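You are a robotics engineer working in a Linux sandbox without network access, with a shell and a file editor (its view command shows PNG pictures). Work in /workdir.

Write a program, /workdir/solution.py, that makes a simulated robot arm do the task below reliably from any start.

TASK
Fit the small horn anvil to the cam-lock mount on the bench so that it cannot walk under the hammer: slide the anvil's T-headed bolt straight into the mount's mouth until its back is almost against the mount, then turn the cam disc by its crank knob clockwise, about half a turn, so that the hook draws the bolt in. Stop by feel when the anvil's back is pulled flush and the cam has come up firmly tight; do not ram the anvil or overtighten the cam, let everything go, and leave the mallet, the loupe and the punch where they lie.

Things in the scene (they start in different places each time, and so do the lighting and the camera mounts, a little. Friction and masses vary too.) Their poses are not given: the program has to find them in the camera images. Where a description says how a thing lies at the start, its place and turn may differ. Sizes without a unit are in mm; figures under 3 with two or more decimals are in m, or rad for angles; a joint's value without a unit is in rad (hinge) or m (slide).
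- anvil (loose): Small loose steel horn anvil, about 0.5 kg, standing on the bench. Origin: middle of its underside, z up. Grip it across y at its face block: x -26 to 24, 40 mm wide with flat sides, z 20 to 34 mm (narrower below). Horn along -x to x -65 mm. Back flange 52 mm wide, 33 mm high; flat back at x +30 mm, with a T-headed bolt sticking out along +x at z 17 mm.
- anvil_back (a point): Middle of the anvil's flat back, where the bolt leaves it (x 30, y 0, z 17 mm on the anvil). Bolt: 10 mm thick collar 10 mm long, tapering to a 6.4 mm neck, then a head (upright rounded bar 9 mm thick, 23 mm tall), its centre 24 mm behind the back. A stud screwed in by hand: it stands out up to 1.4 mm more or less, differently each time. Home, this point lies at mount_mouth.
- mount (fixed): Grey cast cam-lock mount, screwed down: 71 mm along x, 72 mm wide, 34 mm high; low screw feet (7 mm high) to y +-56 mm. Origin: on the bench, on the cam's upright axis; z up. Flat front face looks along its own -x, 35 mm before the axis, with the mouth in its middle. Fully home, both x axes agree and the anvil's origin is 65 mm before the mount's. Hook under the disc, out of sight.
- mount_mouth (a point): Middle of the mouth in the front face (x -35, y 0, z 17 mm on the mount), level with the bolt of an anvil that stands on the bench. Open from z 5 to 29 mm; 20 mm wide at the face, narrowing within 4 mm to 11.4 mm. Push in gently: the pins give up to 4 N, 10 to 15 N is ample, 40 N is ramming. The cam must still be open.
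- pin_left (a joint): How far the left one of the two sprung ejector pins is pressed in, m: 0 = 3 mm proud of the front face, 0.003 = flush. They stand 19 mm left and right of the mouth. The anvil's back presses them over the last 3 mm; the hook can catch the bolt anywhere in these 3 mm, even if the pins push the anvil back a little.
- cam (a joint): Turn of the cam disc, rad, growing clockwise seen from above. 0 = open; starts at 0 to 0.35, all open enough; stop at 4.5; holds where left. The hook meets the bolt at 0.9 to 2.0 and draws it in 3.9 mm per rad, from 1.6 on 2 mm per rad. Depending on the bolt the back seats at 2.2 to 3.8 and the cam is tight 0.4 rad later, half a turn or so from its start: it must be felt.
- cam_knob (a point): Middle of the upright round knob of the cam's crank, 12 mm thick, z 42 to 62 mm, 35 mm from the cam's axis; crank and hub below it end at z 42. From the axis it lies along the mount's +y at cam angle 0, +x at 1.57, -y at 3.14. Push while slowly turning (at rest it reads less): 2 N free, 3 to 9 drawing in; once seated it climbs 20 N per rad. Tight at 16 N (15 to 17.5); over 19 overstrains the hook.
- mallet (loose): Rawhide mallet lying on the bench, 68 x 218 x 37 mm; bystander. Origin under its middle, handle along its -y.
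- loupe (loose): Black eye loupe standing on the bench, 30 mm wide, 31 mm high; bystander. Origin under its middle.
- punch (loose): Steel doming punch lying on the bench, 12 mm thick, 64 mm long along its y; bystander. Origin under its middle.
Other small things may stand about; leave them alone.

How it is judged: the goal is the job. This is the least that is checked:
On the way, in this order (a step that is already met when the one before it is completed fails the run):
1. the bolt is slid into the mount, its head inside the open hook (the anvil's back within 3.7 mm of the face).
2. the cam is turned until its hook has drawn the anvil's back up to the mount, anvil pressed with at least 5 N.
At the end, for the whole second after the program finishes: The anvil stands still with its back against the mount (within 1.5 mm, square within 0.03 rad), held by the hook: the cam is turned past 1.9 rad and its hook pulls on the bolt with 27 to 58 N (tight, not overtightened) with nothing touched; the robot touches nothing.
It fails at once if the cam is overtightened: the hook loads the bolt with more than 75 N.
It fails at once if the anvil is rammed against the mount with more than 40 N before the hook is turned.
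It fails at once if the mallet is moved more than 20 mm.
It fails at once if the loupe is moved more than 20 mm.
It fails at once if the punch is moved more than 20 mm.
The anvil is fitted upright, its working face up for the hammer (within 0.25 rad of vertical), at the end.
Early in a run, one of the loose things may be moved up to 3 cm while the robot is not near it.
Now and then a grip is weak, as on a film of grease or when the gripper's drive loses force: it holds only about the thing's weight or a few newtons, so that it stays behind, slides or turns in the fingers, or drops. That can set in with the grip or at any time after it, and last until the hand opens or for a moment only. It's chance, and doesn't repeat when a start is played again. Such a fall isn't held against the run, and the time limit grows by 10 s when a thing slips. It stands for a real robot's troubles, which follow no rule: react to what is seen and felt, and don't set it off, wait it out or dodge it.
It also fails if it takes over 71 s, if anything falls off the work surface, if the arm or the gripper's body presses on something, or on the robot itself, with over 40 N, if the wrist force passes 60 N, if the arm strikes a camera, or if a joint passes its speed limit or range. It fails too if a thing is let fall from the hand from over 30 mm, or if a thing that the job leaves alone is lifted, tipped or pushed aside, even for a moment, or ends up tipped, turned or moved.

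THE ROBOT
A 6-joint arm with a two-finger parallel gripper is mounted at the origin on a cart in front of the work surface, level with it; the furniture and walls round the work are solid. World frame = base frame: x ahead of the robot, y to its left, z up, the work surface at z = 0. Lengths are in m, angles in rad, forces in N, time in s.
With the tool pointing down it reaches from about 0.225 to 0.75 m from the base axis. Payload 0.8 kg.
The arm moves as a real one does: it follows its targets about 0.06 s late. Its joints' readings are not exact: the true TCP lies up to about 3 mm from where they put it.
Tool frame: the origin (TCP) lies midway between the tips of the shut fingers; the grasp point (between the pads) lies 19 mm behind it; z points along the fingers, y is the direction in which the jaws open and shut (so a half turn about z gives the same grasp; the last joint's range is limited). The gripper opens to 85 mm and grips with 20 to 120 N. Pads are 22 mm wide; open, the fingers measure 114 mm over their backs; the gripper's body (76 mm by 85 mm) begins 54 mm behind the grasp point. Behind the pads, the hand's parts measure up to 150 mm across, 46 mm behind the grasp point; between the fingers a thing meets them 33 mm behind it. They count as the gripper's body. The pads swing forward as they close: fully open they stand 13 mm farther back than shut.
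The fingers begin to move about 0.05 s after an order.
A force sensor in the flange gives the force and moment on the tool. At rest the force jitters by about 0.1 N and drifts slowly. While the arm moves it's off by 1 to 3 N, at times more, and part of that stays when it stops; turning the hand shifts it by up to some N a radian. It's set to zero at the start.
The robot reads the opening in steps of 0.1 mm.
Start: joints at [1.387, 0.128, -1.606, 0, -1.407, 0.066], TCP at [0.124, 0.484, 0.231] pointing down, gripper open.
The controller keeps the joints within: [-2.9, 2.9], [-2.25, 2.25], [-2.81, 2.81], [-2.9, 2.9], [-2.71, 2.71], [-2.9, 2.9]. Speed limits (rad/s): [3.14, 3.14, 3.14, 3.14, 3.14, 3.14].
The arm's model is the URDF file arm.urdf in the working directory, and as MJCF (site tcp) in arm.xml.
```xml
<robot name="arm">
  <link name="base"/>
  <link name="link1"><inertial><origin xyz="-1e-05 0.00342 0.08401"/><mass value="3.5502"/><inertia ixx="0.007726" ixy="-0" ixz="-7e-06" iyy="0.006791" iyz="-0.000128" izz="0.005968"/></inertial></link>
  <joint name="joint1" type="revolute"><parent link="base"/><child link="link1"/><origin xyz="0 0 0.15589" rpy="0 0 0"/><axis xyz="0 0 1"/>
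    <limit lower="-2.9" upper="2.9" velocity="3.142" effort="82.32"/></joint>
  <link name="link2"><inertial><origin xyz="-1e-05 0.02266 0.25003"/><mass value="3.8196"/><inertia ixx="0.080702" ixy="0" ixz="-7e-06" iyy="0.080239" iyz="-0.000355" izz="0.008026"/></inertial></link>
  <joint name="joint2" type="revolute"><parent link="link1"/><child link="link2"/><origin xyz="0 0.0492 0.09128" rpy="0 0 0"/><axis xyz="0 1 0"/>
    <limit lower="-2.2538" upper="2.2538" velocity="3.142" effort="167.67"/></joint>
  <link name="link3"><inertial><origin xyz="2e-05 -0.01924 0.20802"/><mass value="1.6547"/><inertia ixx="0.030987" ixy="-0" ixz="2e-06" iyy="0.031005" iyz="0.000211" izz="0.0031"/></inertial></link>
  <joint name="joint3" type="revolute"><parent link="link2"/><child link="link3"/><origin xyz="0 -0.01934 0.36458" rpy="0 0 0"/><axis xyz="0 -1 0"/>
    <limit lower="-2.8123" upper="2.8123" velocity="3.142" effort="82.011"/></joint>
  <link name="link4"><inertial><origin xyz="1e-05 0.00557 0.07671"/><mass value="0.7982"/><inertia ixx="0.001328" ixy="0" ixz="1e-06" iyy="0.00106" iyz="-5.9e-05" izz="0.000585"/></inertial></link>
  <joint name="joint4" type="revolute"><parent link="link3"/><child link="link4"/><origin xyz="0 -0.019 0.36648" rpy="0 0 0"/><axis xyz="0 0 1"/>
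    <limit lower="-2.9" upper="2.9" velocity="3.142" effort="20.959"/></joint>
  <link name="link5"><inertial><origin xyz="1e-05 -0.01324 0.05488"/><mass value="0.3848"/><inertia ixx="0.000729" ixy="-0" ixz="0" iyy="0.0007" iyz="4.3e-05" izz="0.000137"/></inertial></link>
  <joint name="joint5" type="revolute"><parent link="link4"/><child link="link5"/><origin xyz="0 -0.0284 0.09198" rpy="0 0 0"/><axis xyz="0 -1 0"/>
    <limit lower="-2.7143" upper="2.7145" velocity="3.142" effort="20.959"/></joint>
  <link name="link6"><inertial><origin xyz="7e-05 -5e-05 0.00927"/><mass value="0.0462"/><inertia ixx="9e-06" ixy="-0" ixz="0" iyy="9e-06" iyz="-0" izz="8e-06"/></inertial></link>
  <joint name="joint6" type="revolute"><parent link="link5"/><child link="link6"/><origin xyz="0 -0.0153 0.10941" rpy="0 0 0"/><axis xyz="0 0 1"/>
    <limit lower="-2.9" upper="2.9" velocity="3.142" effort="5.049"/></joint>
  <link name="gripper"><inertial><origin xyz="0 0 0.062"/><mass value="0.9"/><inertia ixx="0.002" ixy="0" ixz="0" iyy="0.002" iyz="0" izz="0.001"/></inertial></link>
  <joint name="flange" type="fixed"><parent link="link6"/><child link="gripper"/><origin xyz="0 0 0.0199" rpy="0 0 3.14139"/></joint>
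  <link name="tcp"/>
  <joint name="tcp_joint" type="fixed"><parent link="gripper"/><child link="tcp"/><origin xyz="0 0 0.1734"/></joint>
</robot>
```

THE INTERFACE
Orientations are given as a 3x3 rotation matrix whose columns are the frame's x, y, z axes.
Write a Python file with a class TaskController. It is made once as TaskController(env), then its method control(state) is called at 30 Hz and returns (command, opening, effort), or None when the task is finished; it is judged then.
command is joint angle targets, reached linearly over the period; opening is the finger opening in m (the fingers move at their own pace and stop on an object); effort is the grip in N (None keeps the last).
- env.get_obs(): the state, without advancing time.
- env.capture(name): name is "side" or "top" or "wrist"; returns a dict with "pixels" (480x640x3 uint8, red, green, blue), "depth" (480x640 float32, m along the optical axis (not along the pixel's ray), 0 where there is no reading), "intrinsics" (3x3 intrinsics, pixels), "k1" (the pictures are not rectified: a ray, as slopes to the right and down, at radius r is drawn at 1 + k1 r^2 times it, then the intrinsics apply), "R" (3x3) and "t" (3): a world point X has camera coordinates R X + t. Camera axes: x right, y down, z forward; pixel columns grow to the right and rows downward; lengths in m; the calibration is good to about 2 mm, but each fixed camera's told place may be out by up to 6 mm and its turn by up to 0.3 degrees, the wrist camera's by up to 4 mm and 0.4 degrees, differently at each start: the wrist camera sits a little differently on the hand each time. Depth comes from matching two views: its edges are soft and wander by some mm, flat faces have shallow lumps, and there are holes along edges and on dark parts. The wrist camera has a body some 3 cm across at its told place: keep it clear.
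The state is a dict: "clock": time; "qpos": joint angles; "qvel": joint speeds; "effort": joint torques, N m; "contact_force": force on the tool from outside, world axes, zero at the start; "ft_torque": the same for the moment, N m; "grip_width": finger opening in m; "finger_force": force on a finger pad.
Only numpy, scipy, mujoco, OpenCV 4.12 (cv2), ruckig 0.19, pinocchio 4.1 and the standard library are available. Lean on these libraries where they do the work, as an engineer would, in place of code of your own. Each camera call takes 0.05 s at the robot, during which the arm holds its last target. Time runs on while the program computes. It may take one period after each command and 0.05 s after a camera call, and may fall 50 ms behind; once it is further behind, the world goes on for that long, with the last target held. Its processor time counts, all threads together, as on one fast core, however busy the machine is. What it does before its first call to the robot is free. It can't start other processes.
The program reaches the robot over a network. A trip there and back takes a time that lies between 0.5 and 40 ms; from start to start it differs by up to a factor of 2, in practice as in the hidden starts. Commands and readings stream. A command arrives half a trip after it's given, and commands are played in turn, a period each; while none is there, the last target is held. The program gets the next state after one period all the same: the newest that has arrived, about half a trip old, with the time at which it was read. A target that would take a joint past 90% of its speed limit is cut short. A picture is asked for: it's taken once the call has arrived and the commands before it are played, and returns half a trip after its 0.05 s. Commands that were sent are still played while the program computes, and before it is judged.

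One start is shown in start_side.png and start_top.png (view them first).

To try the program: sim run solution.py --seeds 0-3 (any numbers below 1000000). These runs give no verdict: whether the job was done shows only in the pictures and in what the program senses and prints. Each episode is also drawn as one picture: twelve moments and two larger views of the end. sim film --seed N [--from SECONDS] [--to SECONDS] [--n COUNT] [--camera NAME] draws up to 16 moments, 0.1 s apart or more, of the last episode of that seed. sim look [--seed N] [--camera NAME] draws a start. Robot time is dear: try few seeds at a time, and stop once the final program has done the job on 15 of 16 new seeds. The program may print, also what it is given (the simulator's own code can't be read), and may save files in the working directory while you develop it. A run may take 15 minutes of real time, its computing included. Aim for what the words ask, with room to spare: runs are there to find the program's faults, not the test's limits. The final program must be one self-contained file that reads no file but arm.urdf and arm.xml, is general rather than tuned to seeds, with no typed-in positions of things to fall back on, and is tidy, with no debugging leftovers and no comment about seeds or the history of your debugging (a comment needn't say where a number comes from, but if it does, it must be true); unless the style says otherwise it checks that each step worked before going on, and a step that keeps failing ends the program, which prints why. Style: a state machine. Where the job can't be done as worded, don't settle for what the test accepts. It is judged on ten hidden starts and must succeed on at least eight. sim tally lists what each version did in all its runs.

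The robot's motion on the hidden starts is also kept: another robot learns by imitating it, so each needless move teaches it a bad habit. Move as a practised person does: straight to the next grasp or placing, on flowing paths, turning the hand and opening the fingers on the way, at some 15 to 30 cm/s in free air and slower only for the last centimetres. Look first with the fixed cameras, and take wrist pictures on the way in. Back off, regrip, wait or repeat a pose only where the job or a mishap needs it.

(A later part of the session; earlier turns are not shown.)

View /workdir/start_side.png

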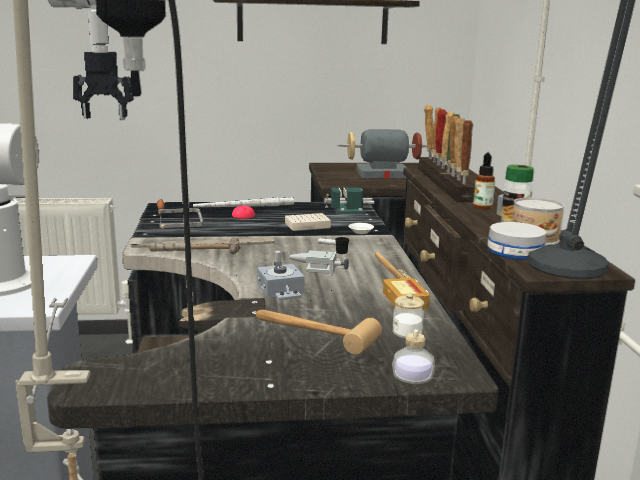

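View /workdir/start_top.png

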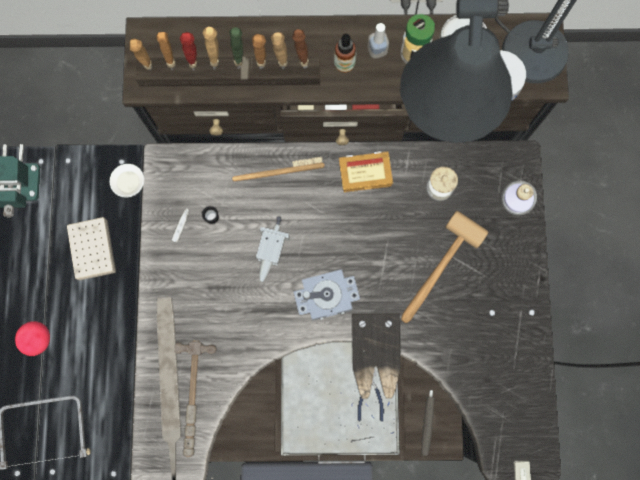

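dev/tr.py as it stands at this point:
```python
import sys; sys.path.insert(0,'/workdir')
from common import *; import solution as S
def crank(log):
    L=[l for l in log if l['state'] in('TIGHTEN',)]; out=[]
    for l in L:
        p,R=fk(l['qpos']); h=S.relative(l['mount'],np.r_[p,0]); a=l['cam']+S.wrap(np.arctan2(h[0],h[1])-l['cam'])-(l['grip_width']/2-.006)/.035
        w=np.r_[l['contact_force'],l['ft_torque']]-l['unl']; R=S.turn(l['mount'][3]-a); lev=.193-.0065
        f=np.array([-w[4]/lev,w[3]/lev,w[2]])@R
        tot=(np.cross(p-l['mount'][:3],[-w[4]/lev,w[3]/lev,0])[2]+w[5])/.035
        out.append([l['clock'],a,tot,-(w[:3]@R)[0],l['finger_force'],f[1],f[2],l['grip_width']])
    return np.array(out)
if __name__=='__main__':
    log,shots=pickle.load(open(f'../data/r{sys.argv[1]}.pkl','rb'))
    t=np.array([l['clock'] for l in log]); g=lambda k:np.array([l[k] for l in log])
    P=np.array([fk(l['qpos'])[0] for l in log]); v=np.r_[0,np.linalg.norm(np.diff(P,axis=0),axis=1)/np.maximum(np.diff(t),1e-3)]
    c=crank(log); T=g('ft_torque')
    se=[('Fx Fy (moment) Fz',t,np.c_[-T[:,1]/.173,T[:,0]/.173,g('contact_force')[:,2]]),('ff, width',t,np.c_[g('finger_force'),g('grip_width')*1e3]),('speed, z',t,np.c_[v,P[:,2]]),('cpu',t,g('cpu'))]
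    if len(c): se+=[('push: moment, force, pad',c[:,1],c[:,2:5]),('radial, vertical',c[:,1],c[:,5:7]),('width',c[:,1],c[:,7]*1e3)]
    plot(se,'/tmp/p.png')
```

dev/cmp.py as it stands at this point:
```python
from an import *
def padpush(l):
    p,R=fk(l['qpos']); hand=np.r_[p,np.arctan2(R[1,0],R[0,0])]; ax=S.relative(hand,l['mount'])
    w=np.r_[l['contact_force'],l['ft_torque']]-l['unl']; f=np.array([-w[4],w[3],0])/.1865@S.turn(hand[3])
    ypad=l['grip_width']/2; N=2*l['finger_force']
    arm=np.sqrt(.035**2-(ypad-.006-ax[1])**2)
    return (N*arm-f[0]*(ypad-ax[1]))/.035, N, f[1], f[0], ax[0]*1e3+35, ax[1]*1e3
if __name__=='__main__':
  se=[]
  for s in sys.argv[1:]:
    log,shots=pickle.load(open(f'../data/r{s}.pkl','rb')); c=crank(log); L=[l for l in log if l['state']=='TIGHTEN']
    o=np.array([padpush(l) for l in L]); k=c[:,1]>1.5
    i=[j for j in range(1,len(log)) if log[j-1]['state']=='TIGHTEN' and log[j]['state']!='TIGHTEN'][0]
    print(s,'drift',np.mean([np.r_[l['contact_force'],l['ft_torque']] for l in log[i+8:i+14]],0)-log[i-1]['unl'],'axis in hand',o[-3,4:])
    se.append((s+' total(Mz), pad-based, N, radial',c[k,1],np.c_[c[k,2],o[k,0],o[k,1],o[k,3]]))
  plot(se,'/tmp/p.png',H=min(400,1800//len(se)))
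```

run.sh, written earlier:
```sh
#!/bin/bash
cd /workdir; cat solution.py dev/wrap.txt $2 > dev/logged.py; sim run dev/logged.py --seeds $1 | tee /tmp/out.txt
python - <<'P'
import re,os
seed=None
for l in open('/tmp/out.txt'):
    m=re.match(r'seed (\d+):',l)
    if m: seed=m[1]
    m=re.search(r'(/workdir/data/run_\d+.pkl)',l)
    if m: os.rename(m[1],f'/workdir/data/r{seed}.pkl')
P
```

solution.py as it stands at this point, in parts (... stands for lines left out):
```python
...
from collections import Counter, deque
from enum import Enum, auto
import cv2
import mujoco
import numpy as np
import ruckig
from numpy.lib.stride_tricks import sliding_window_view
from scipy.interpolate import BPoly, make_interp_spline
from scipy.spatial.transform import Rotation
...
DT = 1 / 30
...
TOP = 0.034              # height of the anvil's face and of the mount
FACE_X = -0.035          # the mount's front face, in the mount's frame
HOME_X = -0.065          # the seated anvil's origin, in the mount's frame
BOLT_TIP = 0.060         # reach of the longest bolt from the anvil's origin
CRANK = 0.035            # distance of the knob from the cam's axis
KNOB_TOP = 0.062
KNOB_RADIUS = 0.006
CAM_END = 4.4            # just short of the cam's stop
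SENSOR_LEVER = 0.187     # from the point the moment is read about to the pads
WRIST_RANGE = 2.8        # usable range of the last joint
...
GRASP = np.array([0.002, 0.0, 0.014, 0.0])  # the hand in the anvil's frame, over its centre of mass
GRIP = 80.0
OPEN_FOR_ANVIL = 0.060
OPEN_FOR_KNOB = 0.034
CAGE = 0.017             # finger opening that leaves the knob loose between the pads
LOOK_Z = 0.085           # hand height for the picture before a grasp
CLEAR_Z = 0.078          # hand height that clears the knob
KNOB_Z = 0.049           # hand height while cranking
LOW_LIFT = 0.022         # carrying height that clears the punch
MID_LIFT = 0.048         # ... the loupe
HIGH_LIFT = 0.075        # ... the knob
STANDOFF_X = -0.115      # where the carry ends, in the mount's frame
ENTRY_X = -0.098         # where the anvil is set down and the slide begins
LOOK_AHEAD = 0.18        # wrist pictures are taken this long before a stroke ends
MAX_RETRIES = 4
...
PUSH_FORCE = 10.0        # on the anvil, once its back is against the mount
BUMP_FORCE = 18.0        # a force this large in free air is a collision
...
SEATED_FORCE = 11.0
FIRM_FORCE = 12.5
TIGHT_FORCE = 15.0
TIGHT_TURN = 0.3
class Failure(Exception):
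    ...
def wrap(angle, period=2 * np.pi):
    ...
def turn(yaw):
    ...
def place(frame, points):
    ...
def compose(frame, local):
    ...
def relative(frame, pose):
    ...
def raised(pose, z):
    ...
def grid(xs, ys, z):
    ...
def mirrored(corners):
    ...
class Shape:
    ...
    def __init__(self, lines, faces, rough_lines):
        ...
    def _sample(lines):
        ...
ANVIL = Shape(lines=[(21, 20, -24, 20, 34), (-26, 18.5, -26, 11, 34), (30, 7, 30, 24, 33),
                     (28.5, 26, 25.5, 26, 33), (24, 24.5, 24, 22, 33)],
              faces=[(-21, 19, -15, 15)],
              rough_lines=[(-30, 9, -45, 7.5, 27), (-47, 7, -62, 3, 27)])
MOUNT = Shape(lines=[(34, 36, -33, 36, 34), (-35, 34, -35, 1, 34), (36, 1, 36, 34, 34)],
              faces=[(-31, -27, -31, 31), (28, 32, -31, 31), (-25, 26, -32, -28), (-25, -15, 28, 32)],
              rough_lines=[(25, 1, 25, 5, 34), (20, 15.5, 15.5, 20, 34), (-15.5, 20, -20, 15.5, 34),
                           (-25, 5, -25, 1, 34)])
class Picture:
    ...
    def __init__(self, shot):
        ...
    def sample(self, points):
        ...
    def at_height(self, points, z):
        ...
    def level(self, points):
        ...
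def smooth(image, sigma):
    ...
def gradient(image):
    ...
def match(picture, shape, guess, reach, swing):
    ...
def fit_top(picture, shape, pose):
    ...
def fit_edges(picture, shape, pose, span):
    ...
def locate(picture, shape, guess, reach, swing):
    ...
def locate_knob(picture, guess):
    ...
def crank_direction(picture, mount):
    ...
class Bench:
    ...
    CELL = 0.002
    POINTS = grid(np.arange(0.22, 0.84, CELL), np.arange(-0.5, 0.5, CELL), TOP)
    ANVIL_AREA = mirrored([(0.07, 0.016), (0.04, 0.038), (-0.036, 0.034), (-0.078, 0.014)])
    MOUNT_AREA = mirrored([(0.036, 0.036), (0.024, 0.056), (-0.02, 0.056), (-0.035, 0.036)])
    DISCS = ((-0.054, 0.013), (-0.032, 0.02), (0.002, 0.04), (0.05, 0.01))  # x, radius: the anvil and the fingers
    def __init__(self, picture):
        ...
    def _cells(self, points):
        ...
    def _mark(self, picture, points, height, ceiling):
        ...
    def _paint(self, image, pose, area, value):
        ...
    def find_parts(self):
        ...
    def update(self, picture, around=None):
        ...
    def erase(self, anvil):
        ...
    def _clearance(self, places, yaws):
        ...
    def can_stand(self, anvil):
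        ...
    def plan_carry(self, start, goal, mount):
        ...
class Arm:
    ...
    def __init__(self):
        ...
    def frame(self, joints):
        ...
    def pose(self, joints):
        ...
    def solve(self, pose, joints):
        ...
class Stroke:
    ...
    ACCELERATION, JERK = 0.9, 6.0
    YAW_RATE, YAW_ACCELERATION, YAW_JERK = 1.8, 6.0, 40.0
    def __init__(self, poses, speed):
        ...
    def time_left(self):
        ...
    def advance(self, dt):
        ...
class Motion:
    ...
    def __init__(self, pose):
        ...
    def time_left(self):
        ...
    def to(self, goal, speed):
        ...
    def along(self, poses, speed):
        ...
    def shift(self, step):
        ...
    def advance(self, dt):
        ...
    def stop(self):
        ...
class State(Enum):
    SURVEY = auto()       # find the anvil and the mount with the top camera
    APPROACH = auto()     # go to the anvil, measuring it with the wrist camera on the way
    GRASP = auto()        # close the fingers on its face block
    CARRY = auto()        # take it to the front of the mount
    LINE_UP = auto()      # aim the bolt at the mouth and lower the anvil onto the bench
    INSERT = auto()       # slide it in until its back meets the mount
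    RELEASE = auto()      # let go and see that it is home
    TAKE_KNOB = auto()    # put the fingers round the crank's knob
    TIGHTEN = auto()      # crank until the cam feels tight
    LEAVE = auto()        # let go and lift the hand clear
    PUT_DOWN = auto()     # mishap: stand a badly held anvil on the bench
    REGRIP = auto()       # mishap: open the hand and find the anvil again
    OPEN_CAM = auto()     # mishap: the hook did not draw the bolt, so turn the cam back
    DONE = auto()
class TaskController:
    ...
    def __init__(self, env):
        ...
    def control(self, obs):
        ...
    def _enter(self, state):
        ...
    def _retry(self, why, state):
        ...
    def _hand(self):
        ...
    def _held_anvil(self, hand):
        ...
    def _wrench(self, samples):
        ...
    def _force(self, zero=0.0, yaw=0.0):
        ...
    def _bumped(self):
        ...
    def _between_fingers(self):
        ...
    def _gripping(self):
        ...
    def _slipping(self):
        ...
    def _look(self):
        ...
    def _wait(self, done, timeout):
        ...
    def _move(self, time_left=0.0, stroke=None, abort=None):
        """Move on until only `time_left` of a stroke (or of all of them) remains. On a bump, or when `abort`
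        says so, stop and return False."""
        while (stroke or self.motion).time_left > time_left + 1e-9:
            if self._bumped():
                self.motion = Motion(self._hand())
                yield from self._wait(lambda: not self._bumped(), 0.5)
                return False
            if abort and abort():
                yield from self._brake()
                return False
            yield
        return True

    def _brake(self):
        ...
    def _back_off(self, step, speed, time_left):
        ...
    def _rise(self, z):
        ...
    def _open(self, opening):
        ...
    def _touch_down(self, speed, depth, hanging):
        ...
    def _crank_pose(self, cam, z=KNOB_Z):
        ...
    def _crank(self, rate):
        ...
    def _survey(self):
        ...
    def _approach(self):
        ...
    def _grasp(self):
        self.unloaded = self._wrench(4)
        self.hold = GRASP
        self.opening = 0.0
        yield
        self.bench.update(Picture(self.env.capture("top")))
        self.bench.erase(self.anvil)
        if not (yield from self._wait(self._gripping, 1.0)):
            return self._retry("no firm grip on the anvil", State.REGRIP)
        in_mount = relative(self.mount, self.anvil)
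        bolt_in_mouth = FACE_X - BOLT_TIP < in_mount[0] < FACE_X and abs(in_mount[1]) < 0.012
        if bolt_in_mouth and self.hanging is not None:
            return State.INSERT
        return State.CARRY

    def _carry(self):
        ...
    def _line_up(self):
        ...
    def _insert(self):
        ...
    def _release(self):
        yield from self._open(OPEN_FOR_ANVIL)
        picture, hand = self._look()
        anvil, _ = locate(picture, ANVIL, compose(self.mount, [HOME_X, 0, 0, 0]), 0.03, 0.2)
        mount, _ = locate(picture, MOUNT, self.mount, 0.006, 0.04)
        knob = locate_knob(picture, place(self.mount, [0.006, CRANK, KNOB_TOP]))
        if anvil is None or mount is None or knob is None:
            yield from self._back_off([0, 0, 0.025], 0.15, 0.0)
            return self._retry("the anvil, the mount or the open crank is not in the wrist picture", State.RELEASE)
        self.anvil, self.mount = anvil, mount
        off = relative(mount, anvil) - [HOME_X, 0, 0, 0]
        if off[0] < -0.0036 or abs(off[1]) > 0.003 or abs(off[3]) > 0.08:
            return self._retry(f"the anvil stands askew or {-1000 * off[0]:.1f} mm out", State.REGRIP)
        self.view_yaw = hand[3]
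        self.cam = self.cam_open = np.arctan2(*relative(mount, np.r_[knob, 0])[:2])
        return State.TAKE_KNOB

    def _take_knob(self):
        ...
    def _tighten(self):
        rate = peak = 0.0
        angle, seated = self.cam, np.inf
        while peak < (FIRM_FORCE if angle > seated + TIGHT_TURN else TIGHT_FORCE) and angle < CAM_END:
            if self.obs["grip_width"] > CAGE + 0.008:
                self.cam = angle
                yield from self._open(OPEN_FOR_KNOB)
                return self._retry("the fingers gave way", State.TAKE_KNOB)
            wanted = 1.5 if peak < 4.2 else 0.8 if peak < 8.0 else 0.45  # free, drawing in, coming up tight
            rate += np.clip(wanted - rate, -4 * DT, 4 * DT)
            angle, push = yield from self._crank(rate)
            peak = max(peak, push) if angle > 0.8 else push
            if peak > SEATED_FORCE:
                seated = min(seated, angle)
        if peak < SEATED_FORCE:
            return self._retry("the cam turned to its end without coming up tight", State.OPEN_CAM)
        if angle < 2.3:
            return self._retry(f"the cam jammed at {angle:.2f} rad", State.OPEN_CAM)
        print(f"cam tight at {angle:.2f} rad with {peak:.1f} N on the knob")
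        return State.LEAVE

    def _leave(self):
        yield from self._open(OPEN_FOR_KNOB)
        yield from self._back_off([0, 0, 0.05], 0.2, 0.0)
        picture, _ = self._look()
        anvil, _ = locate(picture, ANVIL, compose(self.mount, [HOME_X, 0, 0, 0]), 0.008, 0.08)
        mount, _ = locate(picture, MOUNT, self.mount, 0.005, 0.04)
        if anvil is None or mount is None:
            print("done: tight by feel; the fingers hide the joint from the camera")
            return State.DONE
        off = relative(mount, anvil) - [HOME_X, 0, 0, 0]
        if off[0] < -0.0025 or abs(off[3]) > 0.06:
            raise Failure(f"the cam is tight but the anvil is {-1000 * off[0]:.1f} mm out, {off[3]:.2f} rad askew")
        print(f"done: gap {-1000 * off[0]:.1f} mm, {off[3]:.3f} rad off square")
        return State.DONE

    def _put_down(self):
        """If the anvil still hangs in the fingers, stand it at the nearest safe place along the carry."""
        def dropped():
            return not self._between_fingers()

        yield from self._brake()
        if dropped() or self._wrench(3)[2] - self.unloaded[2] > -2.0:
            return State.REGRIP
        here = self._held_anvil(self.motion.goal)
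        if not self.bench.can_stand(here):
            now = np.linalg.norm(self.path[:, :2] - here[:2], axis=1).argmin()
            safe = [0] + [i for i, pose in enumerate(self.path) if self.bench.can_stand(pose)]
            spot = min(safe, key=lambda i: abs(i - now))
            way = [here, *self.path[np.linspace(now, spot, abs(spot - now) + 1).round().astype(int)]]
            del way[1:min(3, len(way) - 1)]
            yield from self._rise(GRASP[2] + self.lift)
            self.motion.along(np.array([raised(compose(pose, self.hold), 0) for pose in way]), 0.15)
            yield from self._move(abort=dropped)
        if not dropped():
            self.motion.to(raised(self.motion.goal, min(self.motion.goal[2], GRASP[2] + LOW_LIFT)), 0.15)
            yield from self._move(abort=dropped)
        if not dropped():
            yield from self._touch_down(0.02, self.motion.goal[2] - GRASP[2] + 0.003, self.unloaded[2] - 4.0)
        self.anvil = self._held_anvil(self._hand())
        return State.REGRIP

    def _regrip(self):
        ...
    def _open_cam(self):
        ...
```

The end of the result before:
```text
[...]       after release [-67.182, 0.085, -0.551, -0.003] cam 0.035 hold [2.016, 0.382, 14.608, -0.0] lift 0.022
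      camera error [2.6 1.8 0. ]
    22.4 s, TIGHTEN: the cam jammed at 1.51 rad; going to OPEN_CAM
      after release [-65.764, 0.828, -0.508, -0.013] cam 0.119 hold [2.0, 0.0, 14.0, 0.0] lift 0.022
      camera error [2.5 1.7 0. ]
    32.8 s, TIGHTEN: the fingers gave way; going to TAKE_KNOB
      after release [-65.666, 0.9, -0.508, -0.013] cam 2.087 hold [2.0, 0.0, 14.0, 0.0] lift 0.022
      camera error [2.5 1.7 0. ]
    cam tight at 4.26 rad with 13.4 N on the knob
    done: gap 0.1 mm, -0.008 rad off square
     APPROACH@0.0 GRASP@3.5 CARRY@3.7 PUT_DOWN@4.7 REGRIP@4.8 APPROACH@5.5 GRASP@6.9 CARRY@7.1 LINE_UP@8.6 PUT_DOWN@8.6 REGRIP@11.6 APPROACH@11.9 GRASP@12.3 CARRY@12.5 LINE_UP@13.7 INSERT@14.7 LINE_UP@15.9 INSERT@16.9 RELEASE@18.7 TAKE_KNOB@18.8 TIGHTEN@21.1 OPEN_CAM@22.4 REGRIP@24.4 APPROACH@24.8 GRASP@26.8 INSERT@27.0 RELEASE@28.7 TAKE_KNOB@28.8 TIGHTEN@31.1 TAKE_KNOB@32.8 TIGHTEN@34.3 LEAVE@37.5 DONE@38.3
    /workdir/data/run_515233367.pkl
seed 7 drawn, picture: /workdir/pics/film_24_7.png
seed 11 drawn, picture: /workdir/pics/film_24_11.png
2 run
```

```bash
cd /workdir/dev; python tr.py 14; cp /tmp/p.png /tmp/p14.png; python tr.py 11; cd ..; sim film --seed 11 --from 4 --to 19 --n 16 --camera wrist
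```

View /tmp/p.png

View /tmp/p14.png

```text
picture: /workdir/pics/part_0_11.png
```

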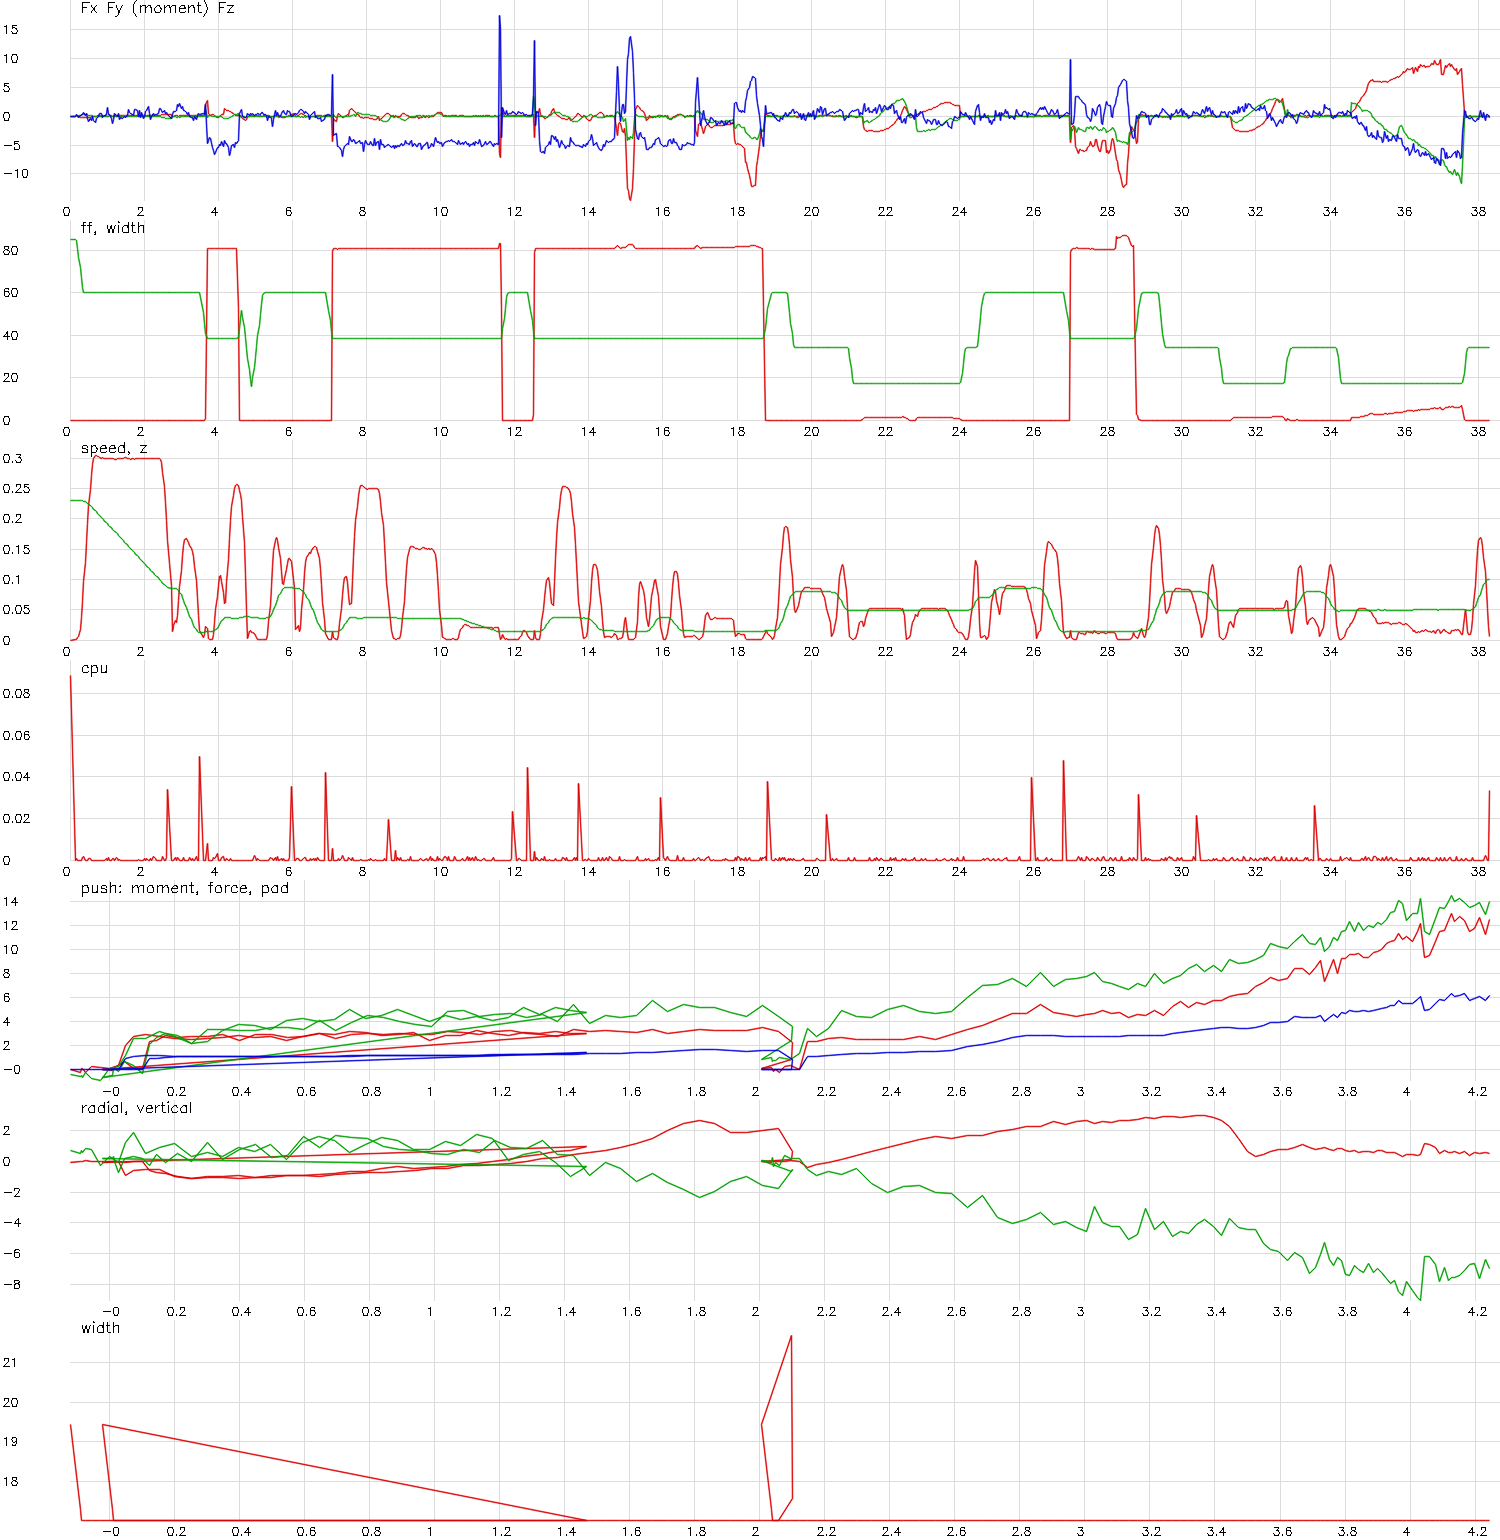

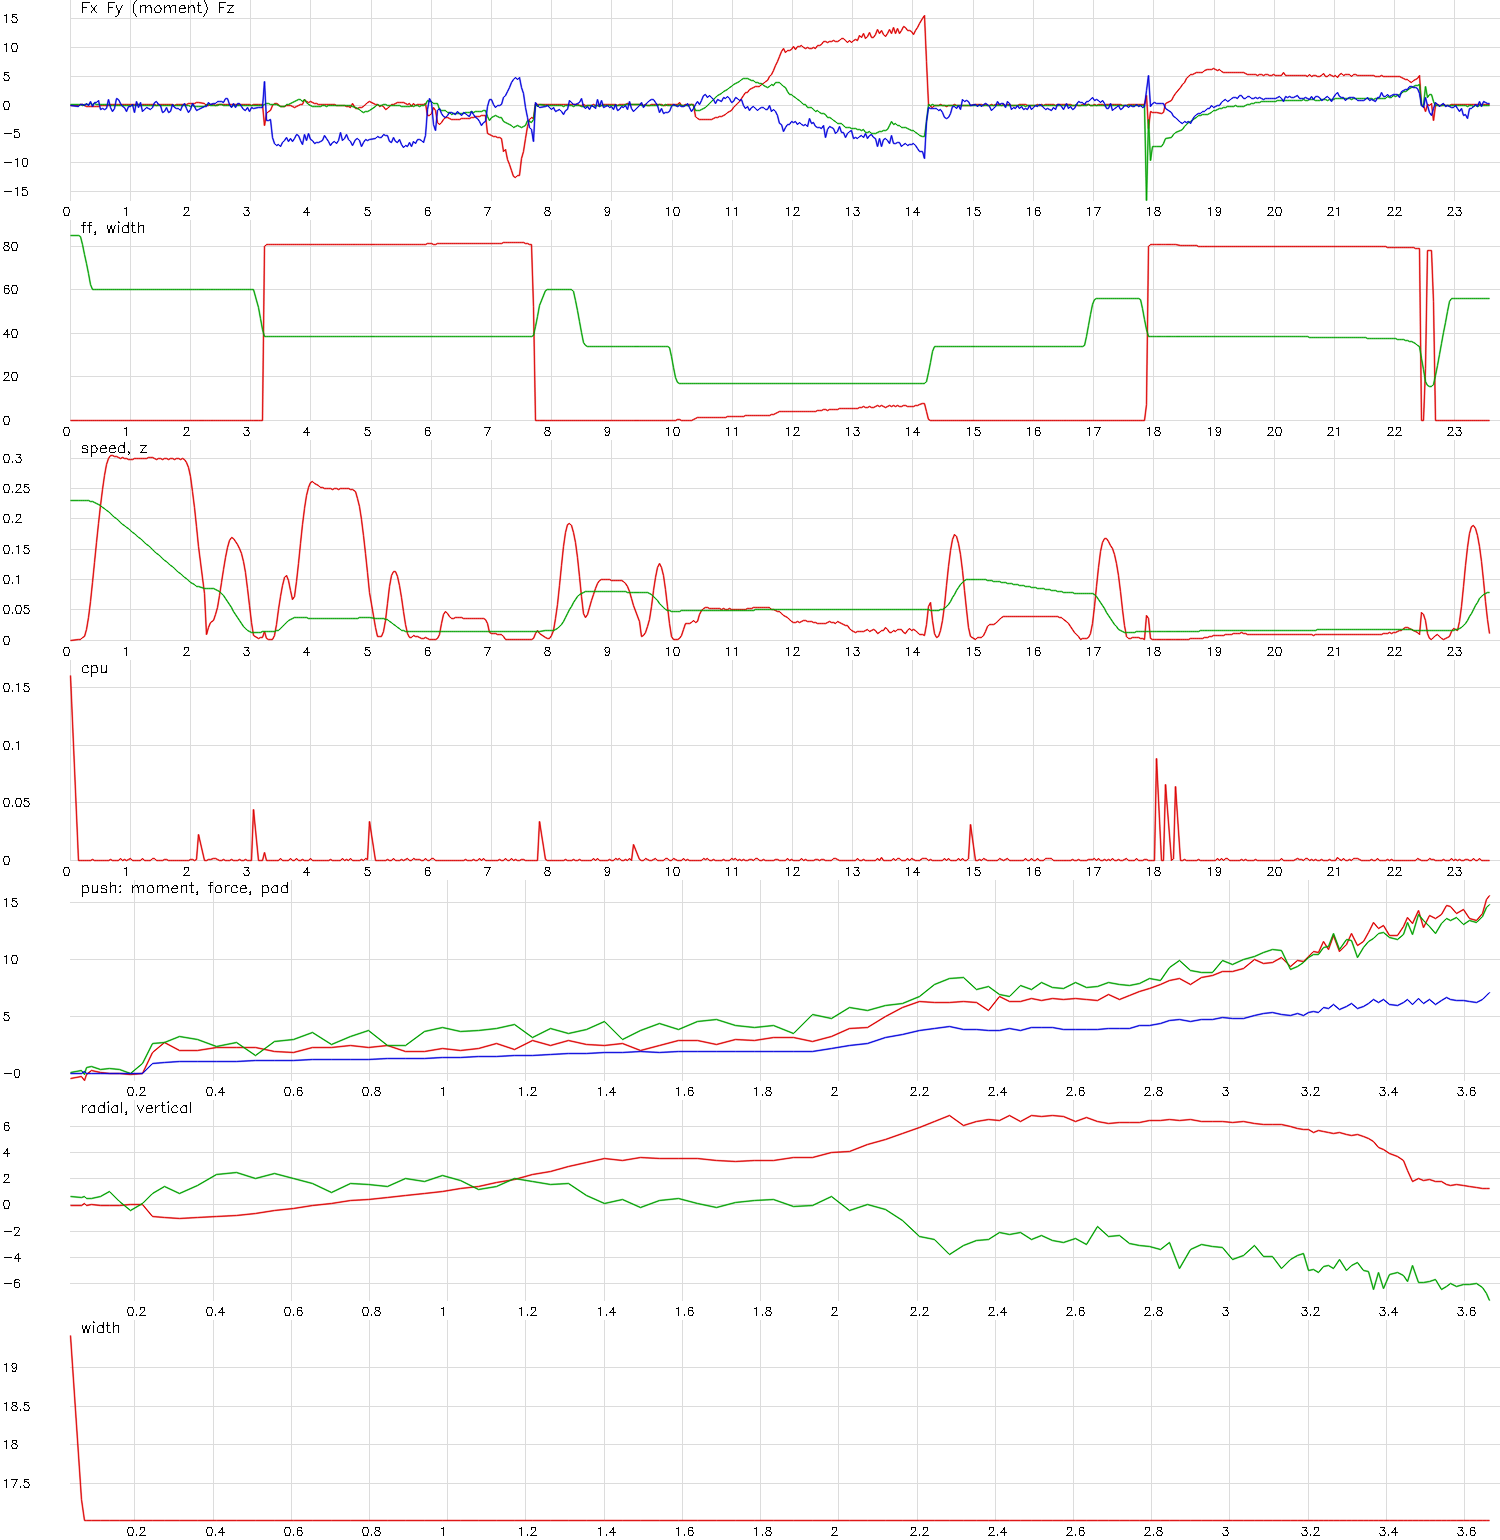

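```bash
cd /workdir; python - <<'E'
s=open('solution.py').read()
def rep(a,b):
    global s
    assert s.count(a)==1,(s.count(a),a); s=s.replace(a,b)
rep("self._wait(self._gripping, 1.0)","self._wait(lambda: self._gripping() and not self._bumped(), 1.0)")
rep("off[0] < -0.0036","off[0] < -0.0038")
rep('''        yield from self._open(OPEN_FOR_KNOB)
        yield from self._rise(LOOK_Z)
        return State.REGRIP
''','''        return State.REGRIP
''')
rep('''        yield from self._open(OPEN_FOR_KNOB)
        yield from self._back_off([0, 0, 0.05], 0.2, 0.0)''','''        yield from self._open(OPEN_FOR_KNOB)
        self.opening = OPEN_FOR_ANVIL  # wider, as the unloaded arm springs on towards the knob
        yield from self._back_off([0, 0, 0.05], 0.2, 0.0)''')
rep('''        yield from self._brake()
        if dropped() or''','''        if self.motion.strokes:
            yield from self._brake()
        if dropped() or''')
open('solution.py','w').write(s)
E
sed -i 's/Picture(self.env.env.capture(.wrist.)).sample(X)/_pic(self).sample(X)/' dev/pull.txt; cat >> dev/pull.txt <<'E'
def _pic(self):
    p=Picture(self.env.env.capture('wrist')); p.eye+=turn(self.mount[3])@self.camera_error; return p
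E
dev/run.sh 6,8,11,17,22,23 dev/pull.txt; cd dev; python pull3.py 6 8 11 17 22 23
```

View /tmp/p.png

```text
seed 6: ran (26.59 s)
  peaks (forces smoothed over 0.04 s; joint_speed as a share of its limit): {'wrist_N': 16.3, 'joint_speed': 0.55}
  printed:
      after release [-65.603, 0.366, -0.396, 0.003] cam 0.051 hold [1.81, 0.919, 9.426, -0.003] lift 0.022
      camera error [-0.5  1.   0. ]
    cam tight at 3.89 rad with 14.6 N on the knob
    done: gap 0.4 mm, -0.000 rad off square
     APPROACH@0.0 GRASP@3.2 CARRY@3.4 LINE_UP@5.6 INSERT@6.6 RELEASE@9.1 TAKE_KNOB@9.2 TIGHTEN@11.6 LEAVE@15.6 DONE@25.2
    /workdir/data/run_200507871.pkl
seed 8: ran (30.72 s)
  peaks (forces smoothed over 0.04 s; joint_speed as a share of its limit): {'wrist_N': 56.51, 'joint_speed': 0.55}
  printed:
      after release [-67.108, 0.418, -0.431, -0.002] cam 0.042 hold [2.567, -1.659, 12.071, 0.001] lift 0.022
      camera error [ 0.3 -1.2  0. ]
    cam tight at 3.52 rad with 13.3 N on the knob
    done: gap 0.3 mm, 0.004 rad off square
     APPROACH@0.0 GRASP@3.3 CARRY@3.6 LINE_UP@5.3 INSERT@6.3 RELEASE@8.1 TAKE_KNOB@8.3 TIGHTEN@10.6 LEAVE@14.8 DONE@29.3
    /workdir/data/run_509853640.pkl
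seed 11: ran (32.18 s)
  peaks (forces smoothed over 0.04 s; joint_speed as a share of its limit): {'wrist_N': 55.5, 'joint_speed': 0.56}
  printed:
      after release [-67.422, 0.141, -0.575, -0.002] cam 0.037 hold [3.982, 0.455, 13.629, 0.002] lift 0.022
      camera error [2.6 1.8 0. ]
    cam tight at 4.26 rad with 14.2 N on the knob
    done: gap 0.2 mm, -0.008 rad off square
     APPROACH@0.0 GRASP@3.5 CARRY@3.7 LINE_UP@5.6 INSERT@6.6 RELEASE@8.3 TAKE_KNOB@8.5 TIGHTEN@10.8 LEAVE@15.9 DONE@30.8
    /workdir/data/run_181648375.pkl
seed 17: ran (30.82 s, 0.05 s of it while the program computed)
  peaks (forces smoothed over 0.04 s; joint_speed as a share of its limit): {'wrist_N': 55.27, 'joint_speed': 0.54}
  printed:
      after release [-66.787, 0.467, -0.503, -0.008] cam 0.009 hold [2.133, -1.066, 10.952, -0.001] lift 0.022
      camera error [-3.3 -0.6  0. ]
    cam tight at 3.07 rad with 14.7 N on the knob
    done: gap 0.4 mm, 0.002 rad off square
     APPROACH@0.0 GRASP@3.1 CARRY@3.3 LINE_UP@4.7 INSERT@5.7 RELEASE@7.9 TAKE_KNOB@8.1 TIGHTEN@10.4 LEAVE@15.0 DONE@29.4
    /workdir/data/run_782263808.pkl
seed 22: ran (30.22 s)
  peaks (forces smoothed over 0.04 s; joint_speed as a share of its limit): {'wrist_N': 54.65, 'joint_speed': 0.55}
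  printed:
      after release [-66.603, 0.524, -0.799, -0.001] cam 0.037 hold [2.386, 0.119, 14.465, 0.0] lift 0.022
      camera error [0.8 0.6 0. ]
    cam tight at 3.82 rad with 14.3 N on the knob
    done: gap 0.5 mm, 0.003 rad off square
     APPROACH@0.0 GRASP@3.1 CARRY@3.3 LINE_UP@4.8 INSERT@5.8 RELEASE@7.5 TAKE_KNOB@7.7 TIGHTEN@10.0 LEAVE@14.4 DONE@28.8
    /workdir/data/run_848637709.pkl
seed 23: ran (29.53 s)
  peaks (forces smoothed over 0.04 s; joint_speed as a share of its limit): {'wrist_N': 55.86, 'joint_speed': 0.54}
  printed:
      after release [-66.602, 0.059, -0.359, -0.001] cam 0.214 hold [1.643, -0.318, 9.332, 0.0] lift 0.022
      camera error [0.2 0.2 0. ]
    cam tight at 3.37 rad with 14.4 N on the knob
    done: gap 0.5 mm, 0.001 rad off square
     APPROACH@0.0 GRASP@3.3 CARRY@3.6 LINE_UP@5.3 INSERT@6.2 RELEASE@8.0 TAKE_KNOB@8.1 TIGHTEN@10.3 LEAVE@14.2 DONE@28.1
    /workdir/data/run_1125133.pkl
seed 6 drawn, picture: /workdir/pics/film_30_6.png
seed 8 drawn, picture: /workdir/pics/film_30_8.png
seed 11 drawn, picture: /workdir/pics/film_30_11.png
seed 17 drawn, picture: /workdir/pics/film_30_17.png
seed 22 drawn, picture: /workdir/pics/film_30_22.png
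seed 23 drawn, picture: /workdir/pics/film_30_23.png
6 run
6 weight -5.731642456974768
8 weight -5.4142440160795395
11 weight -4.921286262888067
17 weight -5.264592066748608
22 weight -5.59874735021487
23 weight -6.606639761482753
```

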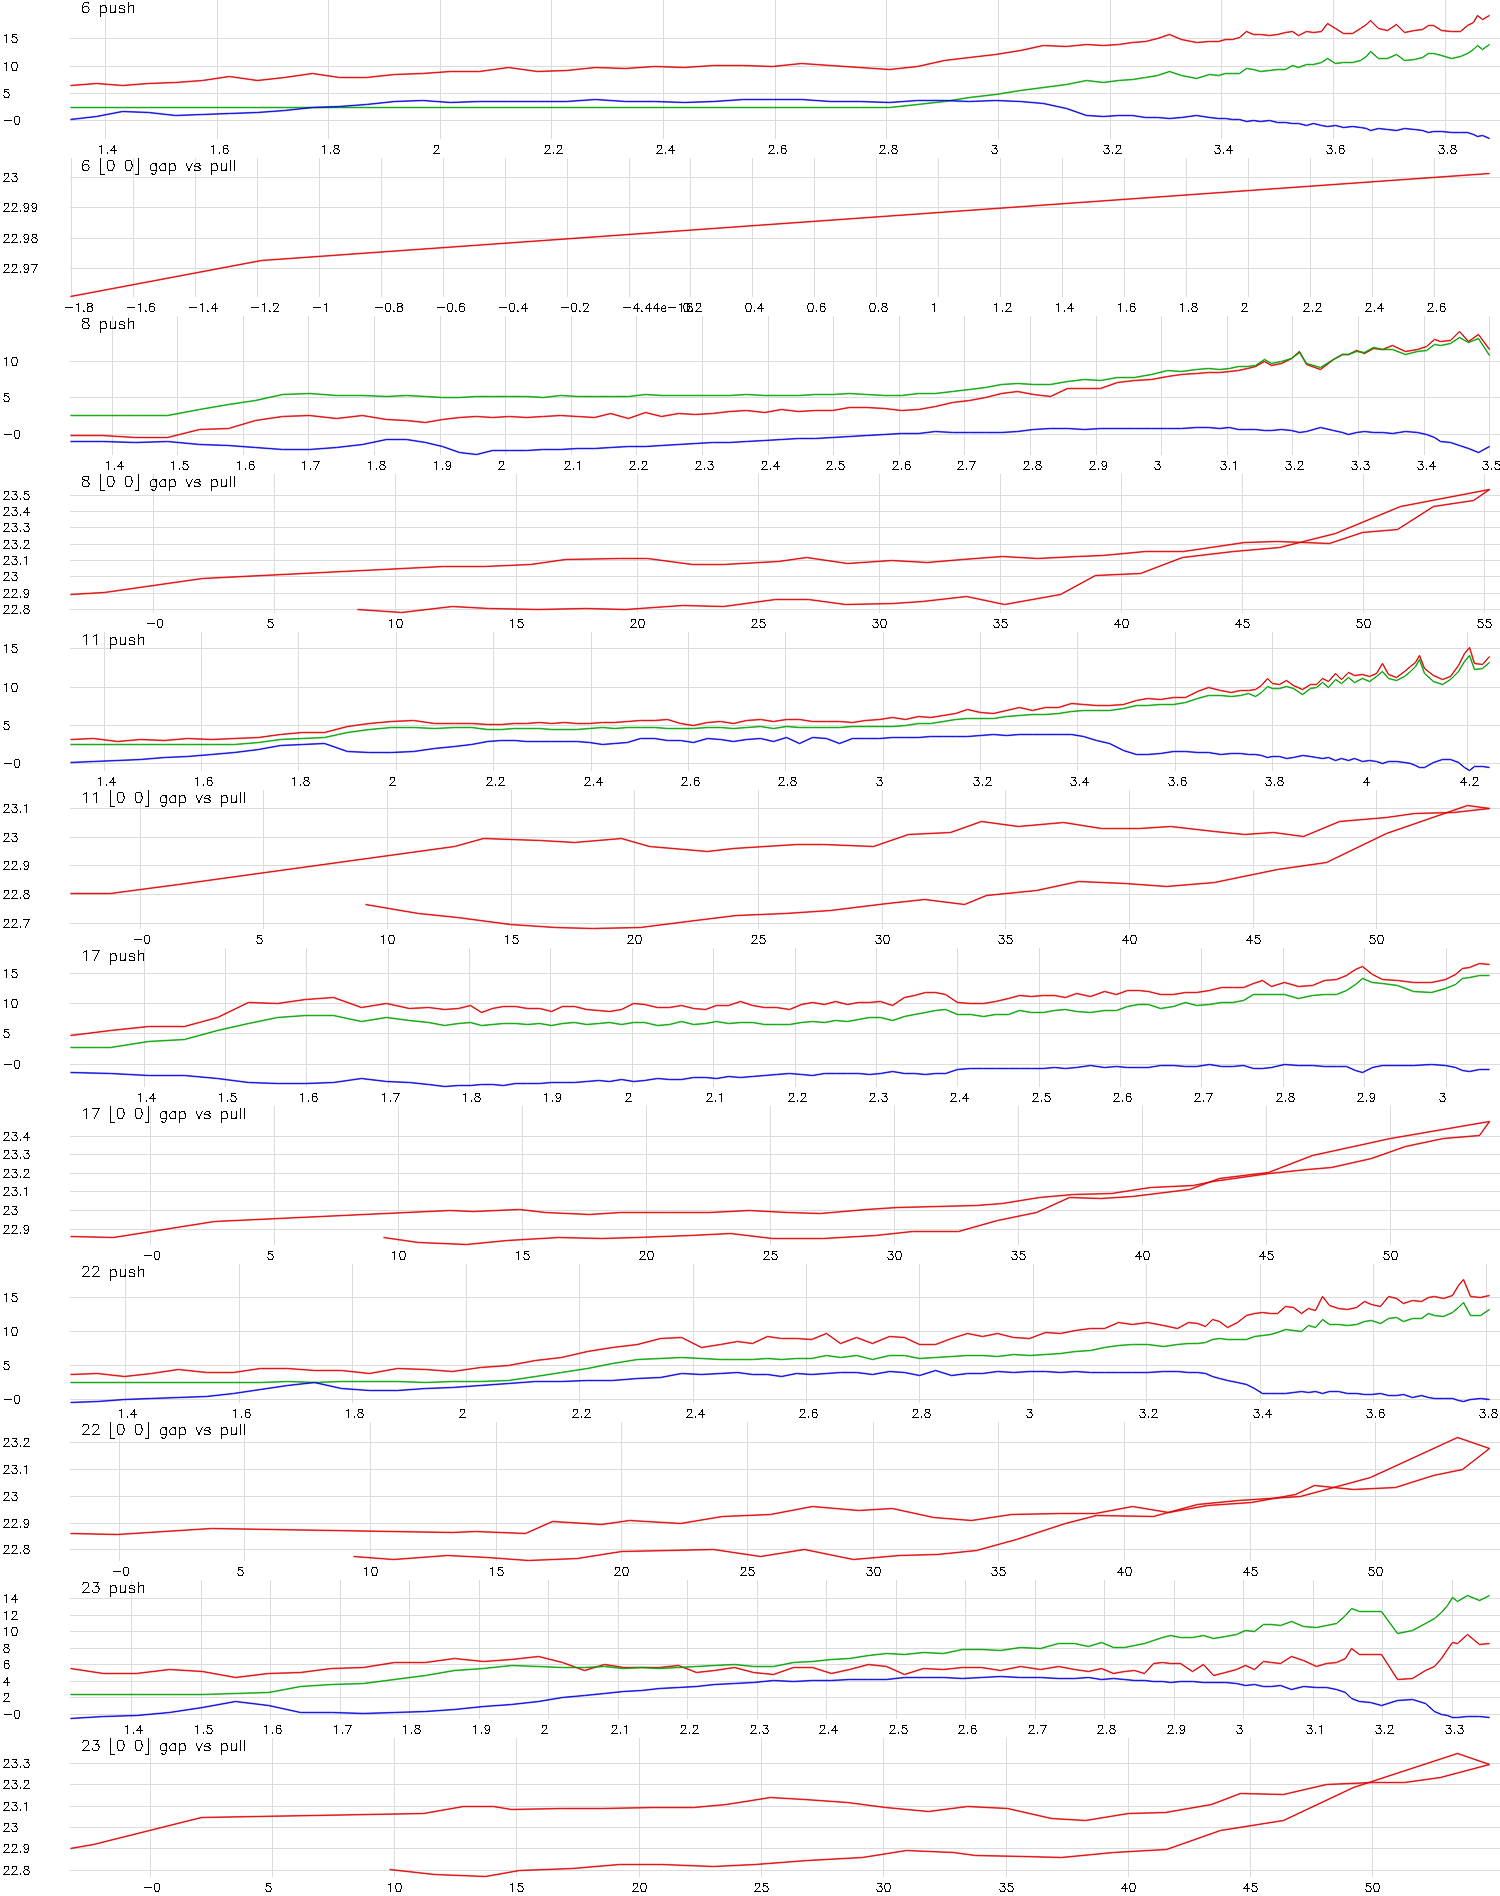

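```bash
cd /workdir/dev; cat > rule.py <<'E'
from cmp import *
# seed: (angle, hook pull from the pull test, N per rad)
cal={'2b':(4.12,46.5,37),'2c':(4.12,46.5,37),'3c':(3.19,34,45),'3':(3.19,34,45),'4':(3.61,47,37),'0':(3.92,42,42),'5':(3.64,51,38),'8':(3.52,46,37),'11':(4.26,54,34),'17':(3.07,40,36),'22':(3.82,44,39),'23':(3.37,48,45)}
T={}
for s in cal:
    log,_=pickle.load(open(f'../data/r{s}.pkl','rb')); c=crank(log); T[s]=(c[:,1],np.array([padpush(l)[0] for l in log if l['state']=='TIGHTEN']))
def run(rule):
    out=[]
    for s,(a,p) in T.items():
        peak=0; seated=np.inf; stop=None; seen=[]
        for x,y in zip(a,p):
            if x<.8: continue
            peak=max(peak,y)
            if y>4.2: seen.append(y)
            S_,turn_,firm=rule(np.array(seen) if seen else np.array([5.]))
            if peak>S_: seated=min(seated,x)
            if peak>=(firm if x>seated+turn_ else 15): stop=x; break
        if stop is None: stop=max(a[-1],min(seated+turn_,a[-1]+.1))
        out.append(cal[s][1]+cal[s][2]*(stop+.025-cal[s][0]))
    return np.array(out)
print(list(T)); print('drag',[round(float(np.percentile(p[(p>4.2)&(p<10)],30)),1) for a,p in T.values()])
for n,r in {'11/.3':lambda v:(11,.3,12.5),'11/.25':lambda v:(11,.25,12.5),'q30+4/.35':lambda v:(np.percentile(v,30)+4,.35,12),'q30*1.6/.45':lambda v:(np.percentile(v,30)*1.6,.45,12),'q30+4/.4':lambda v:(np.percentile(v,30)+4,.4,12),'q30+3.5/.4':lambda v:(np.percentile(v,30)+3.5,.4,11.5),'q25+3/.5':lambda v:(np.percentile(v,25)+3,.5,11.5)}.items():
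    o=run(r); print(f'{n:12s}',o.round(0),o.mean().round(1),o.std().round(1))
E
python rule.py
```

```text
['2b', '2c', '3c', '3', '4', '0', '5', '8', '11', '17', '22', '23']
drag [4.9, 4.8, 6.9, 7.4, 5.4, 6.6, 5.0, 5.3, 4.7, 6.8, 6.2, 5.9]
11/.3        [44. 46. 35. 37. 50. 40. 48. 47. 55. 41. 45. 49.] 44.7 5.3
11/.25       [43. 44. 35. 35. 48. 38. 46. 45. 53. 39. 43. 47.] 43.0 5.3
q30+4/.35    [41. 40. 35. 39. 43. 42. 44. 46. 47. 42. 44. 48.] 42.7 3.4
q30*1.6/.45  [39. 37. 35. 39. 46. 46. 44. 45. 47. 44. 48. 48.] 43.1 4.2
q30+4/.4     [43. 41. 35. 39. 45. 44. 46. 47. 48. 44. 46. 51.] 44.1 3.9
q30+3.5/.4   [39. 39. 35. 39. 45. 44. 42. 43. 48. 44. 45. 45.] 42.3 3.4
q25+3/.5     [42. 42. 35. 39. 45. 47. 45. 47. 48. 43. 48. 49.] 44.2 3.9
```

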